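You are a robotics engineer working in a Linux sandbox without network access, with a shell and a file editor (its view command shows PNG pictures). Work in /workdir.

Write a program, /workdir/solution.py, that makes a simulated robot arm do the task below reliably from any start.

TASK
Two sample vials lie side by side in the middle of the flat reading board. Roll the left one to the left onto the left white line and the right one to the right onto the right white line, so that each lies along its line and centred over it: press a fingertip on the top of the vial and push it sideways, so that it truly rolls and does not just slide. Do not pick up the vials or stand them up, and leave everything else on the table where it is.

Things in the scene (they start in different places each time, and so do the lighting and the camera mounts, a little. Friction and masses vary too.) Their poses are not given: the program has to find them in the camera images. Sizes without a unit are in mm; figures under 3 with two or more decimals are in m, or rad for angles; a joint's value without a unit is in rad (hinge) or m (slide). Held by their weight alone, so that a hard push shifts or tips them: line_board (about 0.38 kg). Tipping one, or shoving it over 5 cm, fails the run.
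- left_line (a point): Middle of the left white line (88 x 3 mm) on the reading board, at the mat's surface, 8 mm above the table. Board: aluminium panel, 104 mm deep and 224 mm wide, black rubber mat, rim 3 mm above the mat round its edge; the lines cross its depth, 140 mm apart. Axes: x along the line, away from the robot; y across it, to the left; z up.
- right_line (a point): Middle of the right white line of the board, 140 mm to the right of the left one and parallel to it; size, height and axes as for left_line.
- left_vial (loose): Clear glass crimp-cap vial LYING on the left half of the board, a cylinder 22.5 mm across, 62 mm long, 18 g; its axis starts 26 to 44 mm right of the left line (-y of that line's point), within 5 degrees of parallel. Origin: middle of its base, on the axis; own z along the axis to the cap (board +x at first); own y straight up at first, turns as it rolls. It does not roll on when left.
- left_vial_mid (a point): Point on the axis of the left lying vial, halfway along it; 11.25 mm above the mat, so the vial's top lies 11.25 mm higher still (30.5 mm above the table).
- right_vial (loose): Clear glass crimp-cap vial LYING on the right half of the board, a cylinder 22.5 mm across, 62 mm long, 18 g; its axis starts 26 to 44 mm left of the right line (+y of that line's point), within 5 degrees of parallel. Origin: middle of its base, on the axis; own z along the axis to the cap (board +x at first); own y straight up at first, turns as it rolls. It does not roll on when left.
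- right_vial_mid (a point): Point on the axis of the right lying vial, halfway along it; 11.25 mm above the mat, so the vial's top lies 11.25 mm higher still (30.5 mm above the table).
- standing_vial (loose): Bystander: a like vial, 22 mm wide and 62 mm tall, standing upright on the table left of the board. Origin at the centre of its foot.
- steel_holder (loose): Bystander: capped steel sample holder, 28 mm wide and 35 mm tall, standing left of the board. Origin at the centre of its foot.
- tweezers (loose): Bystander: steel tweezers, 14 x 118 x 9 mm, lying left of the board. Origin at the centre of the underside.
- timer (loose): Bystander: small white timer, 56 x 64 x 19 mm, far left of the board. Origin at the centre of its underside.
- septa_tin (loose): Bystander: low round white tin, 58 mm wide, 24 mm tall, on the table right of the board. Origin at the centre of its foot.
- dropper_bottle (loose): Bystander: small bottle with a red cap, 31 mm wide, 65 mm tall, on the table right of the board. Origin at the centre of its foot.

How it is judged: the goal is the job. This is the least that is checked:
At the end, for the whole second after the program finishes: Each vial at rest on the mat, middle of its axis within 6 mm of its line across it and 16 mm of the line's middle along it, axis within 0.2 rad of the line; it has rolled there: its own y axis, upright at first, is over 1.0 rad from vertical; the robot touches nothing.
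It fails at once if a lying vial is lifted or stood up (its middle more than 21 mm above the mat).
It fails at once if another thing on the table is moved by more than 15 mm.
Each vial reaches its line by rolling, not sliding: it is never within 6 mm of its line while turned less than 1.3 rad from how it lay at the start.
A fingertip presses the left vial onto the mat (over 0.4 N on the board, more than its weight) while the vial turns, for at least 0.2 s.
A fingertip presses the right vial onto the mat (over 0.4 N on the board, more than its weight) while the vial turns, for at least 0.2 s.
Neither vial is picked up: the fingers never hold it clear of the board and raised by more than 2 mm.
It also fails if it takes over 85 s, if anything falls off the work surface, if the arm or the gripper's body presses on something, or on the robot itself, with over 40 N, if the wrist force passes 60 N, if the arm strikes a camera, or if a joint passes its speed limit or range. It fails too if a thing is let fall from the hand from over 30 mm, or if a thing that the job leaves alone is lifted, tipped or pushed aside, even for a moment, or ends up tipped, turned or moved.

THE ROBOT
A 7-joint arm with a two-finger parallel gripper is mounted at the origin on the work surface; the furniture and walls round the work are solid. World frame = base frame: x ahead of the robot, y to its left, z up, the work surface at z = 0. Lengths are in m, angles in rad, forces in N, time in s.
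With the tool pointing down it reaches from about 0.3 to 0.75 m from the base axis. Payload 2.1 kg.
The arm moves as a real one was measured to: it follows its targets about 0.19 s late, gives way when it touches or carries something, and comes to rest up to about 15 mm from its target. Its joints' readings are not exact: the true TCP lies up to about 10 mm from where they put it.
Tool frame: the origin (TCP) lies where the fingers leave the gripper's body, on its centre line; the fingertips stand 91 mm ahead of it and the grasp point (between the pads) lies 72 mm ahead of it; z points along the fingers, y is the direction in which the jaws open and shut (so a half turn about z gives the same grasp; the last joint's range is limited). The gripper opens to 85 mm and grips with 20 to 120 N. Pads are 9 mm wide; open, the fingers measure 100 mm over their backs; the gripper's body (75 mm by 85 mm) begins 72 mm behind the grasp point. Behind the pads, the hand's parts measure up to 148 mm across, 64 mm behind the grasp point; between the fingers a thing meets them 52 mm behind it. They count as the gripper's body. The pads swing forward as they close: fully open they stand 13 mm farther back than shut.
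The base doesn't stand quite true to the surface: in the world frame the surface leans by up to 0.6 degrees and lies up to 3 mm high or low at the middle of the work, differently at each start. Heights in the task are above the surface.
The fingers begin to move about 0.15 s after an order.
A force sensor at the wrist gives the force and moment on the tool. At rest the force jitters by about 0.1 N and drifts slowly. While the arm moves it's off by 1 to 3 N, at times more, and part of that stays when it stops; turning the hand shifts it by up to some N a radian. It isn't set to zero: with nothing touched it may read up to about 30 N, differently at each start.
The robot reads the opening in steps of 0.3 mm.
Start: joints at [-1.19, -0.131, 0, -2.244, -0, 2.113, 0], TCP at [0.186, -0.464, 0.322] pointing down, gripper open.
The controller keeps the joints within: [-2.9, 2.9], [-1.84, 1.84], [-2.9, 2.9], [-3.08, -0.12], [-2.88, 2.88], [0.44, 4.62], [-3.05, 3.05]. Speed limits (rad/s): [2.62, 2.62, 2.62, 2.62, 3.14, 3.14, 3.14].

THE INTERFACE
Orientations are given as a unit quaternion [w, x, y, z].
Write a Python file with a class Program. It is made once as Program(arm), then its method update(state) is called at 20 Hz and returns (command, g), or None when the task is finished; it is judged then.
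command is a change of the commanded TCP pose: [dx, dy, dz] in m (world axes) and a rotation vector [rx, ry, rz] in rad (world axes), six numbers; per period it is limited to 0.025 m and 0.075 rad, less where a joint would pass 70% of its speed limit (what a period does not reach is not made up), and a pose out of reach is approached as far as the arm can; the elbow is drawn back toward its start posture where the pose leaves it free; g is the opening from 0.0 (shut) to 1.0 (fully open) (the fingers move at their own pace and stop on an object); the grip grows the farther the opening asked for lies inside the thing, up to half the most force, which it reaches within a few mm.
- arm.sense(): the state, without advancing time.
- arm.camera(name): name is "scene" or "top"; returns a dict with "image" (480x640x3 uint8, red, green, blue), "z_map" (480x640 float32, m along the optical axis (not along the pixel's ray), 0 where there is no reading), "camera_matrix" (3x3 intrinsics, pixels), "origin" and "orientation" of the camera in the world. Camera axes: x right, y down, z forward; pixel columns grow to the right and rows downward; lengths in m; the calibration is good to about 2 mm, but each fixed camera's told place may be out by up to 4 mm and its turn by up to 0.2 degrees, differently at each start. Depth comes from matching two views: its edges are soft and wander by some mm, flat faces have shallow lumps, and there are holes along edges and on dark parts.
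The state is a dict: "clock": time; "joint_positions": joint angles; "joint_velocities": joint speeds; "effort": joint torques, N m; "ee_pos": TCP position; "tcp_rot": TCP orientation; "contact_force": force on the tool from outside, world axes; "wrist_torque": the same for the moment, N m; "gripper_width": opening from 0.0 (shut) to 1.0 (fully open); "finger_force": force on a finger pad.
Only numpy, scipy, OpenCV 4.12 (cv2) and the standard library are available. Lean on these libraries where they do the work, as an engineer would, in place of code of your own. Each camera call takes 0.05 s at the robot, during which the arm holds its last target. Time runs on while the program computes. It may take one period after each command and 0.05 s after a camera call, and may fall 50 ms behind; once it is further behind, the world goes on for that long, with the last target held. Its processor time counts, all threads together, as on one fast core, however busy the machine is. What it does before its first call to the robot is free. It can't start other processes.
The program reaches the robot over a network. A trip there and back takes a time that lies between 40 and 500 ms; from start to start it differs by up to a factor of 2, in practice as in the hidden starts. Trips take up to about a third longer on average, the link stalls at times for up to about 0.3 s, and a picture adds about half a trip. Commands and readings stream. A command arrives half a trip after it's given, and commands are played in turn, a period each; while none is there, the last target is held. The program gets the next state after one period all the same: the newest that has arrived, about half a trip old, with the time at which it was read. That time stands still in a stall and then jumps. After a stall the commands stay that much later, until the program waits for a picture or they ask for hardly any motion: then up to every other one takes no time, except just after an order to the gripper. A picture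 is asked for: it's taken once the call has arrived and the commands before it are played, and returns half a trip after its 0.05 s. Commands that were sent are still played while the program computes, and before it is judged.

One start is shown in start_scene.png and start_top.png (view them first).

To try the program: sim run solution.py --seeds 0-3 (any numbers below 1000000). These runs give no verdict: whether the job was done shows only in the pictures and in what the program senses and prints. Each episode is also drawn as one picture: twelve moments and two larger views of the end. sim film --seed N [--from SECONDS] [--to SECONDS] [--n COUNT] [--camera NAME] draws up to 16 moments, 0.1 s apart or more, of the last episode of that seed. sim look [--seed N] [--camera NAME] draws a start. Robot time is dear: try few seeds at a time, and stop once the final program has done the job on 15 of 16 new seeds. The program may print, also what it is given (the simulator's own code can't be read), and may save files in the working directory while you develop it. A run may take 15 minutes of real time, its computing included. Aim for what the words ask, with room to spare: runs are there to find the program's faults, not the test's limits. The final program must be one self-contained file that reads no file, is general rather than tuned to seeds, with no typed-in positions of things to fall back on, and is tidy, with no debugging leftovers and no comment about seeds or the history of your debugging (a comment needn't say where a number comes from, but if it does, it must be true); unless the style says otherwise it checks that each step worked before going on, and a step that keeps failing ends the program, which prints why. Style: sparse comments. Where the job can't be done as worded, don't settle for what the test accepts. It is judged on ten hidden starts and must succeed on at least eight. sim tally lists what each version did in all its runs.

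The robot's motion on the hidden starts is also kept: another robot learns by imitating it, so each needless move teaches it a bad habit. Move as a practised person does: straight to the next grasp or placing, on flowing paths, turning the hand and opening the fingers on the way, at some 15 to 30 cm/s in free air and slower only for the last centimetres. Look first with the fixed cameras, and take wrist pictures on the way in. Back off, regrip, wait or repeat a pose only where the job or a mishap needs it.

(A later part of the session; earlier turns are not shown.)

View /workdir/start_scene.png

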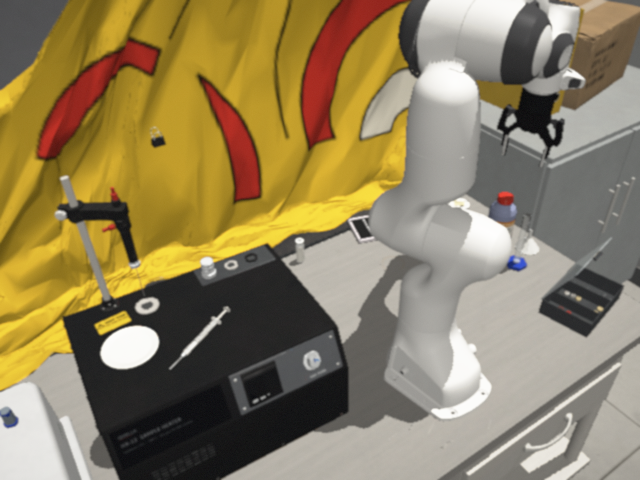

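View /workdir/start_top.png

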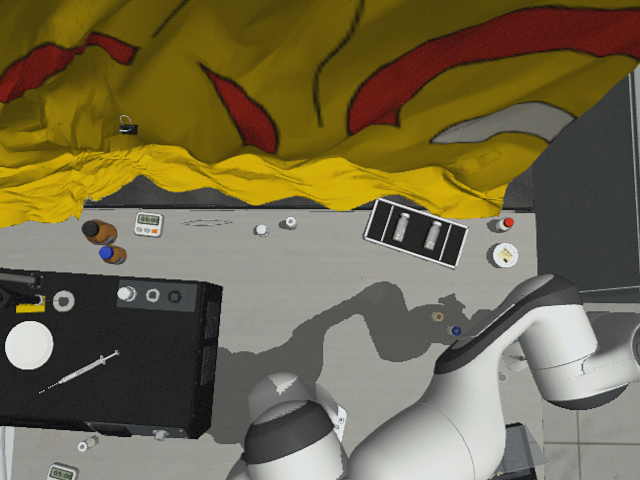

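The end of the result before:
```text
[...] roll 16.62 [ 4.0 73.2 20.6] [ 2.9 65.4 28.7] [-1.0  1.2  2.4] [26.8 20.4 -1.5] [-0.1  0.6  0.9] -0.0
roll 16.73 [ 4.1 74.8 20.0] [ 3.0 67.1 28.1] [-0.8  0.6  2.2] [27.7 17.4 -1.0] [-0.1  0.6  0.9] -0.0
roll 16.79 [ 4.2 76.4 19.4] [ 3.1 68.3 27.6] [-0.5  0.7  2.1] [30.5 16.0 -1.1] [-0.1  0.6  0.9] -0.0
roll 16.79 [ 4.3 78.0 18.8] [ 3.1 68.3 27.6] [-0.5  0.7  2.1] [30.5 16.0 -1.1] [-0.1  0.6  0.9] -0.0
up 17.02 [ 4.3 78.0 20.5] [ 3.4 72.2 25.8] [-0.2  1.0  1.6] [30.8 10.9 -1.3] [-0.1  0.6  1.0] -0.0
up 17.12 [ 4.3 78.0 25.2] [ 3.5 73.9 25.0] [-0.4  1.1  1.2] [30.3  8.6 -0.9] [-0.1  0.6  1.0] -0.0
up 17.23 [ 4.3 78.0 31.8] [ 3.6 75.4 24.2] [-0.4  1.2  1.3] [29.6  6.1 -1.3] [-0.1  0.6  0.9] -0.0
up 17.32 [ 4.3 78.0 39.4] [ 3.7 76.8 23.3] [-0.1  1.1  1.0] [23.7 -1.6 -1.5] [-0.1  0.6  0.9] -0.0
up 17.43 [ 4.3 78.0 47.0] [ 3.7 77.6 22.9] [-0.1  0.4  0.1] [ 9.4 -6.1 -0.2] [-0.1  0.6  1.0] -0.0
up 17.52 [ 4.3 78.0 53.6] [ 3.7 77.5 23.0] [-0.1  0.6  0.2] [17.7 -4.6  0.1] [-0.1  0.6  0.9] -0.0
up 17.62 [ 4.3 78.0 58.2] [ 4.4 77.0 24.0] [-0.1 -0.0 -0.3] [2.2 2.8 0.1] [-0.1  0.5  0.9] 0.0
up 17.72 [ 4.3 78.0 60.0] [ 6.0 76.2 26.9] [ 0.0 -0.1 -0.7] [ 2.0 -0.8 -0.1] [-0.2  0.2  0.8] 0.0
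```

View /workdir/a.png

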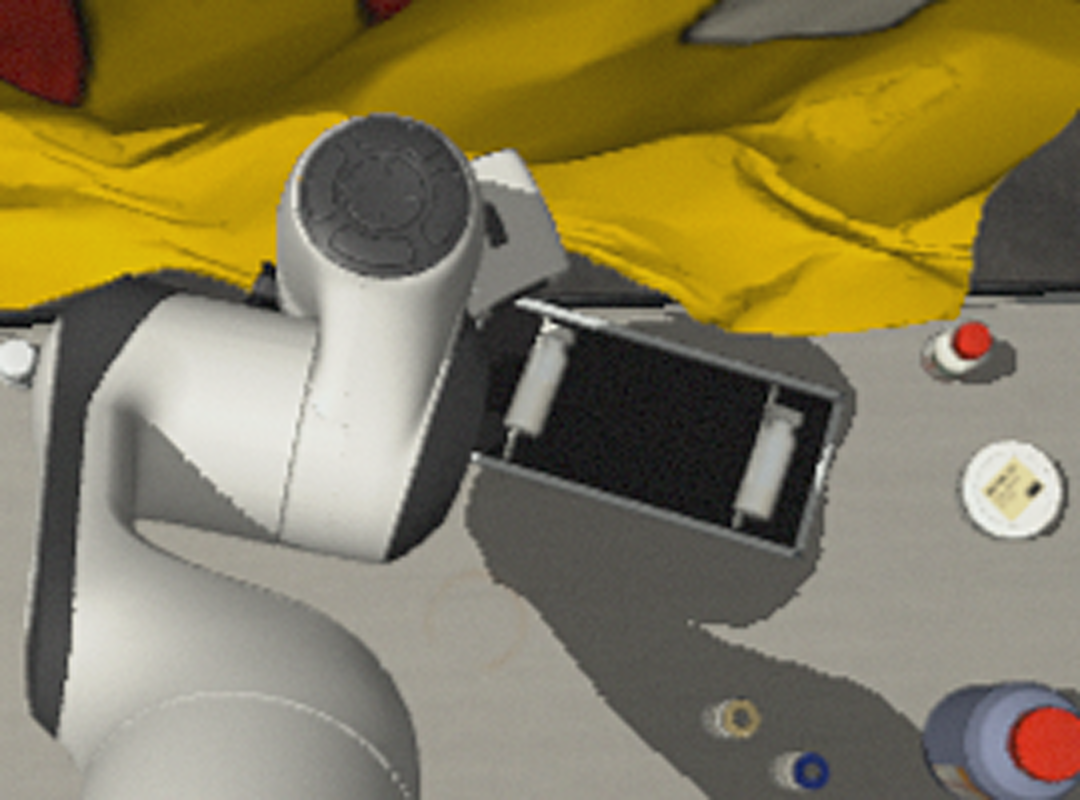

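```bash
cd /workdir; cat > solution.py <<'E'
"""Roll two vials outward onto the white lines of the reading board.

The arm hides the board while it works, so the top camera is used before and
after, and each roll is followed by touch. The jaws stay slightly parted: the
vial passes under one fingertip and then the other, which lengthens the stroke.
"""
import cv2
import numpy as np
from scipy.interpolate import CubicHermiteSpline
from scipy.ndimage import map_coordinates, uniform_filter
from scipy.optimize import least_squares
from scipy.spatial.transform import Rotation
from scipy.special import expit

PERIOD = 0.05
UP = np.array([0.0, 0.0, 1.0])
SIDES = {"right": -1, "left": 1}

MAT_Z = 0.008
RIM_HEIGHT = 0.003
BOARD_HALF = (0.052, 0.112)
LINE_Y = 0.070
LINE_HALF = (0.044, 0.0015)
RADIUS = 0.01125
LENGTH = 0.062
TOP_Z = MAT_Z + 2 * RADIUS

TIP = np.array([0.0, 0.0, 0.091])
JAW_GAP = 0.014
OPENING = JAW_GAP / 0.085
TIP_INNER = JAW_GAP / 2 + 0.0006
TIP_OUTER = JAW_GAP / 2 + 0.0075

TRAVEL_SPEED = 0.19
TOUCH_SPEED = 0.02
ROLL_SPEED = 0.035
LIFT_SPEED = 0.06
CLEARANCE = 0.014
TOUCH_FORCE = 1.8
PRESS_FORCE = 6.0
MAX_FORCE = 25.0
ADMITTANCE = 0.0016
STEEPEST_START = 0.8
STEEPEST_END = 0.9

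LINE_TOLERANCE = 0.003
ALONG_TOLERANCE = 0.015
YAW_TOLERANCE = 0.17
MAX_STROKES = 4
MAX_ROUNDS = 3
TIME_LIMIT = 75.0


class Failure(Exception):
    pass


def rotation(quat):
    return Rotation.from_quat(np.roll(quat, -1))


def grid(xs, ys, z):
    x, y = np.meshgrid(xs, ys, indexing="ij")
    return np.stack([x, y, np.full_like(x, z)], -1)


def band(t, half, blur=0.0008):
    return expit((t + half) / blur) - expit((t - half) / blur)


class Frame:
    """A pose in the plane of the table."""

    def __init__(self, x=0.0, y=0.0, yaw=0.0):
        self.x, self.y, self.yaw = x, y, yaw
        self.origin = np.array([x, y, 0.0])
        self.axes = Rotation.from_euler("z", yaw).as_matrix()

    def to_world(self, p):
        return np.asarray(p) @ self.axes.T + self.origin

    def to_local(self, p):
        return (p - self.origin) @ self.axes


class Picture:
    def __init__(self, shot):
        self.grey = cv2.cvtColor(shot["image"], cv2.COLOR_RGB2GRAY).astype(float)
        self.origin = np.asarray(shot["origin"])
        self.projection = rotation(shot["orientation"]).as_matrix() @ np.transpose(shot["camera_matrix"])

    def sample(self, points):
        u, v, w = np.moveaxis((points - self.origin) @ self.projection, -1, 0)
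        return map_coordinates(self.grey, [v / w, u / w], order=1)


def board_pattern(p):
    x, y = p[..., 0], p[..., 1]
    panel = band(x, BOARD_HALF[0]) * band(y, BOARD_HALF[1])
    mat = band(x, BOARD_HALF[0] - 0.005) * band(y, BOARD_HALF[1] - 0.005)
    lines = band(x, LINE_HALF[0]) * band(np.abs(y) - LINE_Y, LINE_HALF[1])
    return 0.5 * (1 - panel) + panel - mat + lines


def vial_pattern(p):
    x, y = p[..., 0], p[..., 1]
    half_width = np.interp(x, [0.015, 0.022, 0.026], [RADIUS, 0.008, 0.010])  # shoulder, neck, cap
    return band(x, LENGTH / 2 + 0.001) * band(y, half_width)


def search_board(picture):
    """Rough pose of the board, by matching its rim and lines in a plan view of the table."""
    step, rows, cols = 0.003, 36, 43
    table = grid(np.arange(0.15, 0.8, step), np.arange(-0.6, 0.6, step), MAT_Z)
    plan = picture.sample(table).astype(np.float32)
    patch = grid(np.arange(-rows, rows + 1) * step, np.arange(-cols, cols + 1) * step, MAT_Z)
    matches = []
    for yaw in np.arange(-0.84, 0.85, 0.06):
        p = Frame(yaw=yaw).to_local(patch)
        extent = np.abs(p[..., :2])
        used = np.all(extent < BOARD_HALF, -1) & np.any(extent > (0.04, LINE_Y - RADIUS), -1)
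        pattern = board_pattern(p)
        kernel = (pattern - pattern[used].mean()) * used
        _, score, _, (j, i) = cv2.minMaxLoc(cv2.matchTemplate(plan, kernel.astype(np.float32), cv2.TM_CCORR))
        matches.append((score, *table[i + rows, j + cols, :2], yaw))
    return Frame(*max(matches)[1:])


def fit_board(picture, guess, lines_bare):
    p = grid(np.arange(-0.051, 0.0511, 0.0015), np.arange(-0.111, 0.1111, 0.0015), MAT_Z)
    rim = np.any(np.abs(p[..., :2]) > np.subtract(BOARD_HALF, 0.011), -1)
    p[rim, 2] += RIM_HEIGHT
    p = p[rim | (lines_bare & (np.abs(p[..., 1]) > LINE_Y - 0.01))]
    pattern = board_pattern(p)
    pattern = (pattern - pattern.mean()) / pattern.std()

    def misfit(pose):
        seen = np.log1p(picture.sample(Frame(*pose).to_world(p)))
        return (seen - seen.mean()) / (seen.std() + 1e-6) - pattern

    fit = least_squares(misfit, [guess.x, guess.y, guess.yaw], x_scale=[1, 1, 10], method="lm", max_nfev=80)
    correlation = 1 - fit.cost / len(p)
    if correlation < 0.45:
        raise Failure("the board cannot be made out in the top picture")
    return Frame(*fit.x)


def fit_vial(picture, board, name):
    """Pose of a vial's middle in the board's frame."""
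    p = grid(np.arange(-0.046, 0.0441, 0.001), SIDES[name] * np.arange(0.0, 0.1, 0.001), MAT_Z + RADIUS)
    world = board.to_world(p)
    seen = picture.sample(world)
    dark, bright = np.percentile(seen, [40, 88])
    seen = np.clip((seen - dark) / max(bright - dark, 1.0), 0, 1)
    ray = world - picture.origin
    backdrop = board_pattern(board.to_local(world - ray * RADIUS / ray[..., 2:]))
    guess = p.reshape(-1, 3)[uniform_filter(seen, (61, 21), mode="constant").argmax()]

    def misfit(pose):
        vial = vial_pattern(Frame(*pose).to_local(p))
        return (vial + (1 - vial) * backdrop - seen).ravel()

    fit = least_squares(misfit, [*guess[:2], 0.0], x_scale=[0.001, 0.001, 0.03], max_nfev=20)
    if np.sqrt(np.mean(fit.fun ** 2)) > 0.27:
        raise Failure(f"the {name} vial cannot be made out in the top picture")
    return Frame(*fit.x)


class Sole:
    """How the two parted fingertips ride over a vial that rolls without slipping.

    All tables run over `offset`, how far the middle of the jaws is ahead of the vial's axis.
    """

    offset = np.linspace(-1, 1, 1001) * (TIP_OUTER + 0.999 * RADIUS)
    contact = np.copysign(np.clip(np.abs(offset), TIP_INNER, TIP_OUTER), -offset)
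    angle = np.arcsin((offset + contact) / RADIUS)
    height = RADIUS * (np.cos(angle) - 1)
    lean = np.tan(angle / 2)  # the force passes through the vial's contact with the mat
    rolled = np.cumsum(np.gradient(offset) / np.cos(angle))
    rolled -= rolled[len(rolled) // 2]
    travel = rolled + offset
    edge = np.interp(TIP_OUTER, offset, rolled)


class Track:
    """Follows a vial by touch, weighing candidates for the sideways error between camera and arm."""

    def __init__(self, start, direction, spread):
        self.start, self.direction = start, direction
        self.errors = np.arange(-0.024, 0.024, 0.0002)
        self.cost = (self.errors / spread) ** 2
        self.rolls = np.zeros_like(self.errors)
        self.phases = np.zeros_like(self.errors)
        self.anchors = None
        self.tops = []
        self.choose()

    def choose(self):
        cost = self.cost
        if self.tops:
            cost = cost + len(self.tops) * np.var(self.tops, axis=0) / 0.0005 ** 2
        best = cost.argmin()
        self.error, self.rolled, self.phase = self.errors[best], self.rolls[best], self.phases[best]
        self.top = np.mean([top[best] for top in self.tops]) if self.tops else self.start[2]

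    def advance(self, tip):
        return (tip - self.start) @ self.direction

    def offsets(self, tip):
        return self.advance(tip) - self.errors - self.rolls

    def landing(self, phase):
        ahead = self.error + self.rolled + np.interp(phase, Sole.rolled, Sole.offset)
        return self.start + ahead * self.direction + (self.top - self.start[2]) * UP

    def missed(self, tip):
        self.cost += 50 * (np.abs(self.offsets(tip)) < TIP_OUTER + 0.9 * RADIUS)
        self.choose()

    def landed(self, tip):
        offsets = self.offsets(tip)
        self.cost += 50 * (np.abs(offsets) > TIP_OUTER + RADIUS)
        self.phases = np.interp(offsets, Sole.offset, Sole.rolled)
        self.anchors = np.interp(offsets, Sole.offset, Sole.travel) - self.advance(tip)

    def feel(self, tip, force):
        travel = self.anchors + self.advance(tip)
        phases = np.interp(travel, Sole.travel, Sole.rolled)
        self.rolls += phases - self.phases
        self.phases = phases
        self.tops.append(tip[2] - np.interp(travel, Sole.travel, Sole.height))
        sideways = force[2] * np.interp(travel, Sole.travel, Sole.lean)
        self.cost += ((force @ self.direction - sideways) / 1.0) ** 2
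        self.choose()


class Program:
    def __init__(self, arm):
        self.arm = arm
        self.script = self.run()
        self.board = None
        self.target = self.attitude = None
        self.velocity = np.zeros(3)
        self.force_zero = np.zeros(3)
        self.correction = np.zeros(3)  # from a camera position to the arm's reading of it
        self.calibrated = False
        self.clock = -1.0
        self.stale = 0

    def update(self, state):
        self.stale = self.stale + 1 if state["clock"] == self.clock else 0
        self.clock = state["clock"]
        hand = rotation(state["tcp_rot"])
        self.tip = state["ee_pos"] + hand.apply(TIP)
        self.raw_force = np.asarray(state["contact_force"])
        if self.target is None:
            self.target, self.attitude = self.tip, hand
        command = next(self.script, None)
        return None if command is None else (command, OPENING)

    @property
    def force(self):
        return self.raw_force - self.force_zero

    def run(self):
        try:
            yield from self.work()
        except Failure as failure:
            print(f"Stopped: {failure}.")
            if self.tip[2] < TOP_Z + 2 * CLEARANCE:
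                yield from self.travel(self.target + 0.05 * UP, self.attitude)

    def work(self):
        vials = self.look()
        pending = list(SIDES)
        for _ in range(MAX_ROUNDS):
            for name in pending:
                yield from self.roll_to_line(name, vials[name])
            yield from self.uncover_board()
            vials = self.look()
            misses = {name: vial.y - SIDES[name] * LINE_Y for name, vial in vials.items()}
            for name, vial in vials.items():
                print(f"{name} vial: {1000 * misses[name]:+.1f} mm across its line, "
                      f"{1000 * vial.x:+.1f} mm along it, {vial.yaw:+.3f} rad askew")
            pending = [name for name in SIDES if abs(misses[name]) > LINE_TOLERANCE]
            if not pending:
                break
        else:
            raise Failure(f"the {pending[0]} vial is still off its line after {MAX_ROUNDS} tries")
        for name, vial in vials.items():
            if abs(vial.x) > ALONG_TOLERANCE or abs(vial.yaw) > YAW_TOLERANCE:
                raise Failure(f"the {name} vial lies askew or far along its line, which rolling cannot mend")
        print("Both vials lie on their lines.")

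    def look(self, tries=3):
        picture = Picture(self.arm.camera("top"))
        try:
            board = fit_board(picture, self.board or search_board(picture), lines_bare=self.board is None)
            vials = {name: fit_vial(picture, board, name) for name in SIDES}
        except Failure:
            if tries == 1:
                raise
            return self.look(tries - 1)
        self.board = board
        return vials

    def roll_to_line(self, name, vial):
        across = (SIDES[name] * LINE_Y - vial.y) / np.cos(vial.yaw)
        distance = abs(across)
        direction = np.sign(across) * self.board.axes @ vial.axes[:, 1]
        attitude = Rotation.from_euler("ZX", [self.board.yaw + vial.yaw, np.pi])
        body_top = self.board.to_world(vial.to_world([-0.004, 0.0, TOP_Z]))
        track = Track(body_top + self.correction, direction, 0.001 if self.calibrated else 0.005)
        for _ in range(MAX_STROKES):
            # Until the first touch, aim well inside the soles so as not to miss the vial.
            behind = max((distance - track.rolled) / 2, Sole.edge - 0.002)
            if not (self.calibrated or track.tops):
                behind = min(behind, Sole.edge)
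            spot = track.landing(-min(behind, Sole.edge + 0.006))
            yield from self.travel(spot + CLEARANCE * UP, attitude, sink=TOUCH_SPEED)
            if (yield from self.touch_down(spot)):
                track.landed(self.tip)
                yield from self.stroke(track, distance)
            else:
                track.missed(self.tip)
            yield from self.lift(track)
            if distance - track.rolled < LINE_TOLERANCE - 0.0005:
                self.correction += track.error * direction + (track.top - track.start[2]) * UP
                self.calibrated = True
                return
        raise Failure(f"the {name} vial did not reach its line in {MAX_STROKES} strokes")

    def step(self, velocity, turn=(0.0, 0.0, 0.0)):
        """Command that moves the fingertips at `velocity` for a period and turns the hand about them."""
        attitude = Rotation.from_rotvec(turn) * self.attitude
        shift = velocity * PERIOD + self.attitude.apply(TIP) - attitude.apply(TIP)
        self.target = self.target + velocity * PERIOD
        self.attitude, self.velocity = attitude, velocity
        return np.r_[shift, turn]

    def travel(self, goal, attitude, sink=0.0):
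        """Flow from the present motion to `goal`; given `sink`, arrive from above at that speed."""
        turn = (attitude * self.attitude.inv()).as_rotvec()
        length = np.linalg.norm(goal - self.target)
        steps = round(max(length / TRAVEL_SPEED, 2.7 * np.sqrt(length), 0.3) / PERIOD)
        all_steps = steps + (6 if sink else 0)
        level = CubicHermiteSpline([0, steps * PERIOD], [[*self.target[:2], 0], [*goal[:2], 1]],
                                   [[*self.velocity[:2], 0], [0, 0, 0]])
        height = CubicHermiteSpline([0, all_steps * PERIOD], [self.target[2], goal[2]], [self.velocity[2], -sink])
        times = np.arange(all_steps + 1) * PERIOD
        path = np.column_stack([level(np.minimum(times, steps * PERIOD)), height(times)])
        for dx, dy, share, dz in np.diff(path, axis=0):
            yield self.step(np.array([dx, dy, dz]) / PERIOD, share * turn)

    def check_limits(self):
        if np.linalg.norm(self.force) > MAX_FORCE:
            raise Failure("the fingers met more force than rolling takes")
        if self.clock > TIME_LIMIT:
            raise Failure("out of time")

    def touch_down(self, spot):
        """Sink onto `spot`; returns whether the vial was there."""
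        readings = [self.raw_force]
        while self.tip[2] > spot[2] - 0.012:
            self.force_zero = np.median(readings[-20:], axis=0)
            self.check_limits()
            if self.force[2] > TOUCH_FORCE:
                return True
            if not self.stale:
                readings.append(self.raw_force)
            steer = np.clip(1.8 * (spot - self.tip)[:2], -0.012, 0.012)
            yield self.step(np.r_[steer, -TOUCH_SPEED] * (self.stale < 2))
        return False

    def stroke(self, track, distance):
        """Press and push until the vial has rolled `distance` or the fingertips run out."""
        axis = np.cross(track.direction, UP)
        speed, slack = 0.0, 0.001
        slack += (self.target - self.tip) @ track.direction
        felt = lost = 0
        while lost < 6:
            self.check_limits()
            if self.stale == 0 and self.force[2] < TOUCH_FORCE / 2:
                lost += 1
            elif self.stale == 0:
                felt, lost = felt + 1, 0
                track.feel(self.tip, self.force)
            if felt >= 4 and track.phase < -Sole.edge - STEEPEST_START * RADIUS:
                return
            end = min(track.phase + distance - track.rolled, Sole.edge + STEEPEST_END * RADIUS)
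            here, there = np.interp([track.phase, end], Sole.rolled, Sole.travel)
            if felt >= 4 and there - here < 0.0015:
                return
            lead = (self.target - self.tip) @ track.direction
            if lead > 0.04:
                raise Failure("the vial does not roll")
            # The arm will make up the target's lead, all but the slack that its friction holds back.
            wanted = (there - here - lead + slack) / 0.2
            if wanted < 0.005 and self.stale == 0:
                slack += 0.004 * PERIOD
            speed = np.clip(wanted, 0.0, min(ROLL_SPEED, speed + 0.008))
            give = ADMITTANCE * ((self.force[2] - PRESS_FORCE) * UP + (self.force @ axis) * axis)
            yield self.step(speed * track.direction + give * (self.stale < 2))

    def lift(self, track):
        touching = True
        while self.target[2] < track.top + CLEARANCE:
            touching = touching and track.anchors is not None and self.force[2] > TOUCH_FORCE / 2
            if touching and not self.stale:
                track.feel(self.tip, self.force)
            yield self.step(min(LIFT_SPEED, self.velocity[2] + 0.025) * UP)

    def uncover_board(self):
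        yield from self.travel(self.board.to_world([-0.03, BOARD_HALF[1] + 0.09, 0.11]), self.attitude)
        while np.linalg.norm(self.target - self.tip) > 0.02 and self.clock < TIME_LIMIT:
            yield self.step(np.zeros(3))
E
cat > tail.py <<'E'


import pickle as _pk
_P=Program
class Program(_P):
    def __init__(s,arm):
        super().__init__(arm); s.log=[]; s.ph=''; s.shots=[]; s.tr=None
        class A:
            def camera(_,n):
                c=arm.camera(n); s.shots.append({k:v for k,v in c.items() if k!='z_map'}); return c
        s.arm=A()
    def update(s,st):
        c=super().update(st)
        s.log.append((s.ph,s.clock,s.target,s.tip,s.force,(s.tr.error,s.tr.rolled,s.tr.phase) if s.tr else (0,0,0),st['gripper_width']))
        if c is None:
            n='data/r_%d.pkl'%(s.shots[0]['origin'][0]*1e6); print(n)
            _pk.dump((s.log,s.shots,s.board and (s.board.x,s.board.y,s.board.yaw)),open(n,'wb'))
        return c
    def look(s,tries=3):
        v=super().look(tries);b=s.board
        print('look t=%.1f board %.1f %.1f %.3f'%(s.clock,b.x*1e3,b.y*1e3,b.yaw),*['| %.1f %.1f %.3f'%(f.x*1e3,f.y*1e3,f.yaw) for f in v.values()]);return v
    def touch_down(s,spot):
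        s.ph='down';t=s.clock;r=yield from super().touch_down(spot)
        s.msg='  down %s %.1fs %s'%(r,s.clock-t,((s.tip-spot)@s.board.axes*1e3).round(1));return r
    def stroke(s,tr,d):
        s.ph='roll';s.tr=tr;n=len(s.log);r0=tr.rolled
        yield from super().stroke(tr,d)
        f=[l[4][2] for l in s.log[n:]]
        s.msg+=' roll %.1fs F %.1f-%.1f d %.1f'%(len(f)*.05,min(f),max(f),d*1e3)+' ph0 %.1f'%((tr.phase-tr.rolled+r0)*1e3)
    def lift(s,tr):
        s.ph='lift';yield from super().lift(tr);s.ph=''
        i=np.argmin(abs(tr.errors-tr.error))
        print(s.msg,'ph %.1f rolled %.1f err %.1f top %.1f rms %.2f'%(tr.phase*1e3,tr.rolled*1e3,tr.error*1e3,tr.top*1e3,np.std([t[i] for t in tr.tops] or [0])*1e3))
E
cat > l.py <<'E'
from solution import *
import pickle,sys
np.set_printoptions(linewidth=200,precision=1,suppress=True,floatmode='fixed')
log,shots,b=pickle.load(open(sys.argv[1],'rb'));B=Frame(*b)
for ph,t,p,tip,f,e,g in log[::2]:
    if float(sys.argv[2])<=t<=float(sys.argv[3]):print(ph,'%.2f'%t,B.to_local(p)*1e3,B.to_local(tip)*1e3,f@B.axes,np.array(e)*1e3,'%.1f'%(g*85))
E
cat solution.py tail.py > dev.py; sim run dev.py --seeds 0-3
```

```text
seed 0: ran (20.17 s, 0.08 s of it while the program computed)
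  peaks (forces smoothed over 0.04 s; joint_speed as a share of its limit): {'wrist_N': 10.55, 'joint_speed': 0.14}
  printed:
    look t=0.0 board 403.4 -251.2 -0.349 | 3.9 -30.1 -0.077 | 7.2 43.7 0.040
      down True 1.0s [-1.  -0.   3.2] roll 2.6s F 2.5-9.5 d 40.0 ph0 -22.2 ph 20.5 rolled 42.6 err 6.6 top 34.9 rms 0.33
      down True 1.2s [-1.6  0.1  0.2] roll 2.2s F 1.6-9.9 d 26.3 ph0 -11.2 ph 15.0 rolled 26.2 err -1.8 top 35.0 rms 0.57
    look t=12.5 board 413.1 -246.9 -0.377 | 0.5 -72.0 -0.077 | 6.2 63.8 0.031
    right vial: -2.0 mm across its line, +0.5 mm along it, -0.077 rad askew
    left vial: -6.2 mm across its line, +6.2 mm along it, +0.031 rad askew
      down True 1.1s [ 0.8  0.5 -0.3] roll 1.7s F 2.8-10.4 d 6.2 ph0 -13.4 ph -7.8 rolled 6.0 err 1.0 top 35.0 rms 0.34
    look t=18.6 board 415.0 -246.6 -0.400 | 0.6 -72.0 -0.078 | 5.7 69.6 0.033
    right vial: -2.0 mm across its line, +0.6 mm along it, -0.078 rad askew
    left vial: -0.4 mm across its line, +5.7 mm along it, +0.033 rad askew
    Both vials lie on their lines.
    data/r_223293.pkl
seed 1: ran (15.21 s, 0.08 s of it while the program computed)
  peaks (forces smoothed over 0.04 s; joint_speed as a share of its limit): {'wrist_N': 5.43, 'joint_speed': 0.14}
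  printed:
    look t=0.0 board 395.2 -198.6 -0.113 | 3.6 -43.6 0.009 | 0.8 32.7 -0.013
      down True 1.1s [-1.4  0.9 -1.3] roll 0.2s F 1.5-2.4 d 26.4 ph0 -25.1 ph -3.4 rolled 1.5 err -9.2 top 27.5 rms 1.28
      down False 1.7s [ -2.7   1.4 -12.7] ph -14.3 rolled 1.5 err 1.6 top 26.9 rms 1.40
      down False 1.7s [ -3.    1.7 -12.9] ph -14.3 rolled 1.5 err 1.6 top 26.9 rms 1.40
      down False 1.7s [ -3.    1.7 -12.8] ph -26.7 rolled 2.0 err 11.6 top 33.9 rms 1.94
    Stopped: the right vial did not reach its line in 4 strokes.
    data/r_236449.pkl
seed 2: ran (25.09 s, 0.08 s of it while the program computed)
  peaks (forces smoothed over 0.04 s; joint_speed as a share of its limit): {'wrist_N': 12.43, 'joint_speed': 0.13}
  printed:
    look t=0.0 board 394.5 -247.8 -0.328 | 0.7 -34.0 -0.051 | 4.6 36.8 -0.068
      down True 1.2s [-1.7  0.4 -1.8] roll 1.3s F 1.7-5.1 d 36.1 ph0 10.0 ph 27.4 rolled 17.5 err -24.0 top 26.3 rms 1.02
      down True 0.9s [-2.6 -0.6  5.2] roll 2.4s F 2.4-11.9 d 36.1 ph0 -12.5 ph 5.8 rolled 35.8 err -24.0 top 29.6 rms 2.60
      down False 1.8s [ -2.3   0.9 -12.1] ph 0.0 rolled 0.0 err -0.0 top 29.6 rms 0.00
      down False 1.8s [ -3.8   1.1 -12.9] ph 0.0 rolled 0.0 err 9.6 top 29.6 rms 0.00
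      down False 1.9s [ -3.6   1.6 -13.6] ph 0.0 rolled 0.0 err 9.6 top 29.6 rms 0.00
      down False 1.9s [ -3.9   1.3 -12.9] ph 0.0 rolled 0.0 err 9.6 top 29.6 rms 0.00
    Stopped: the left vial did not reach its line in 4 strokes.
    data/r_207415.pkl
seed 3: ran (15.37 s, 0.22 s of it while the program computed)
  peaks (forces smoothed over 0.04 s; joint_speed as a share of its limit): {'wrist_N': 11.16, 'joint_speed': 0.15}
  printed:
    look t=0.0 board 386.9 -256.6 -0.203 | 6.1 -42.2 0.003 | -1.6 31.6 -0.054
      down True 1.1s [-1.9  0.9 -0.6] roll 1.9s F 2.8-7.2 d 27.8 ph0 -18.0 ph 12.3 rolled 30.3 err 3.2 top 30.2 rms 0.40
      down True 1.2s [-1.1  0.5 -0.2] roll 4.0s F 3.3-10.7 d 38.5 ph0 -16.7 ph 21.8 rolled 38.5 err -2.0 top 29.2 rms 0.87
    Stopped: the right vial cannot be made out in the top picture.
    data/r_211764.pkl
seed 0 drawn, picture: /workdir/pics/film_12_0.png
seed 1 drawn, picture: /workdir/pics/film_12_1.png
seed 2 drawn, picture: /workdir/pics/film_12_2.png
seed 3 drawn, picture: /workdir/pics/film_12_3.png
4 run
```

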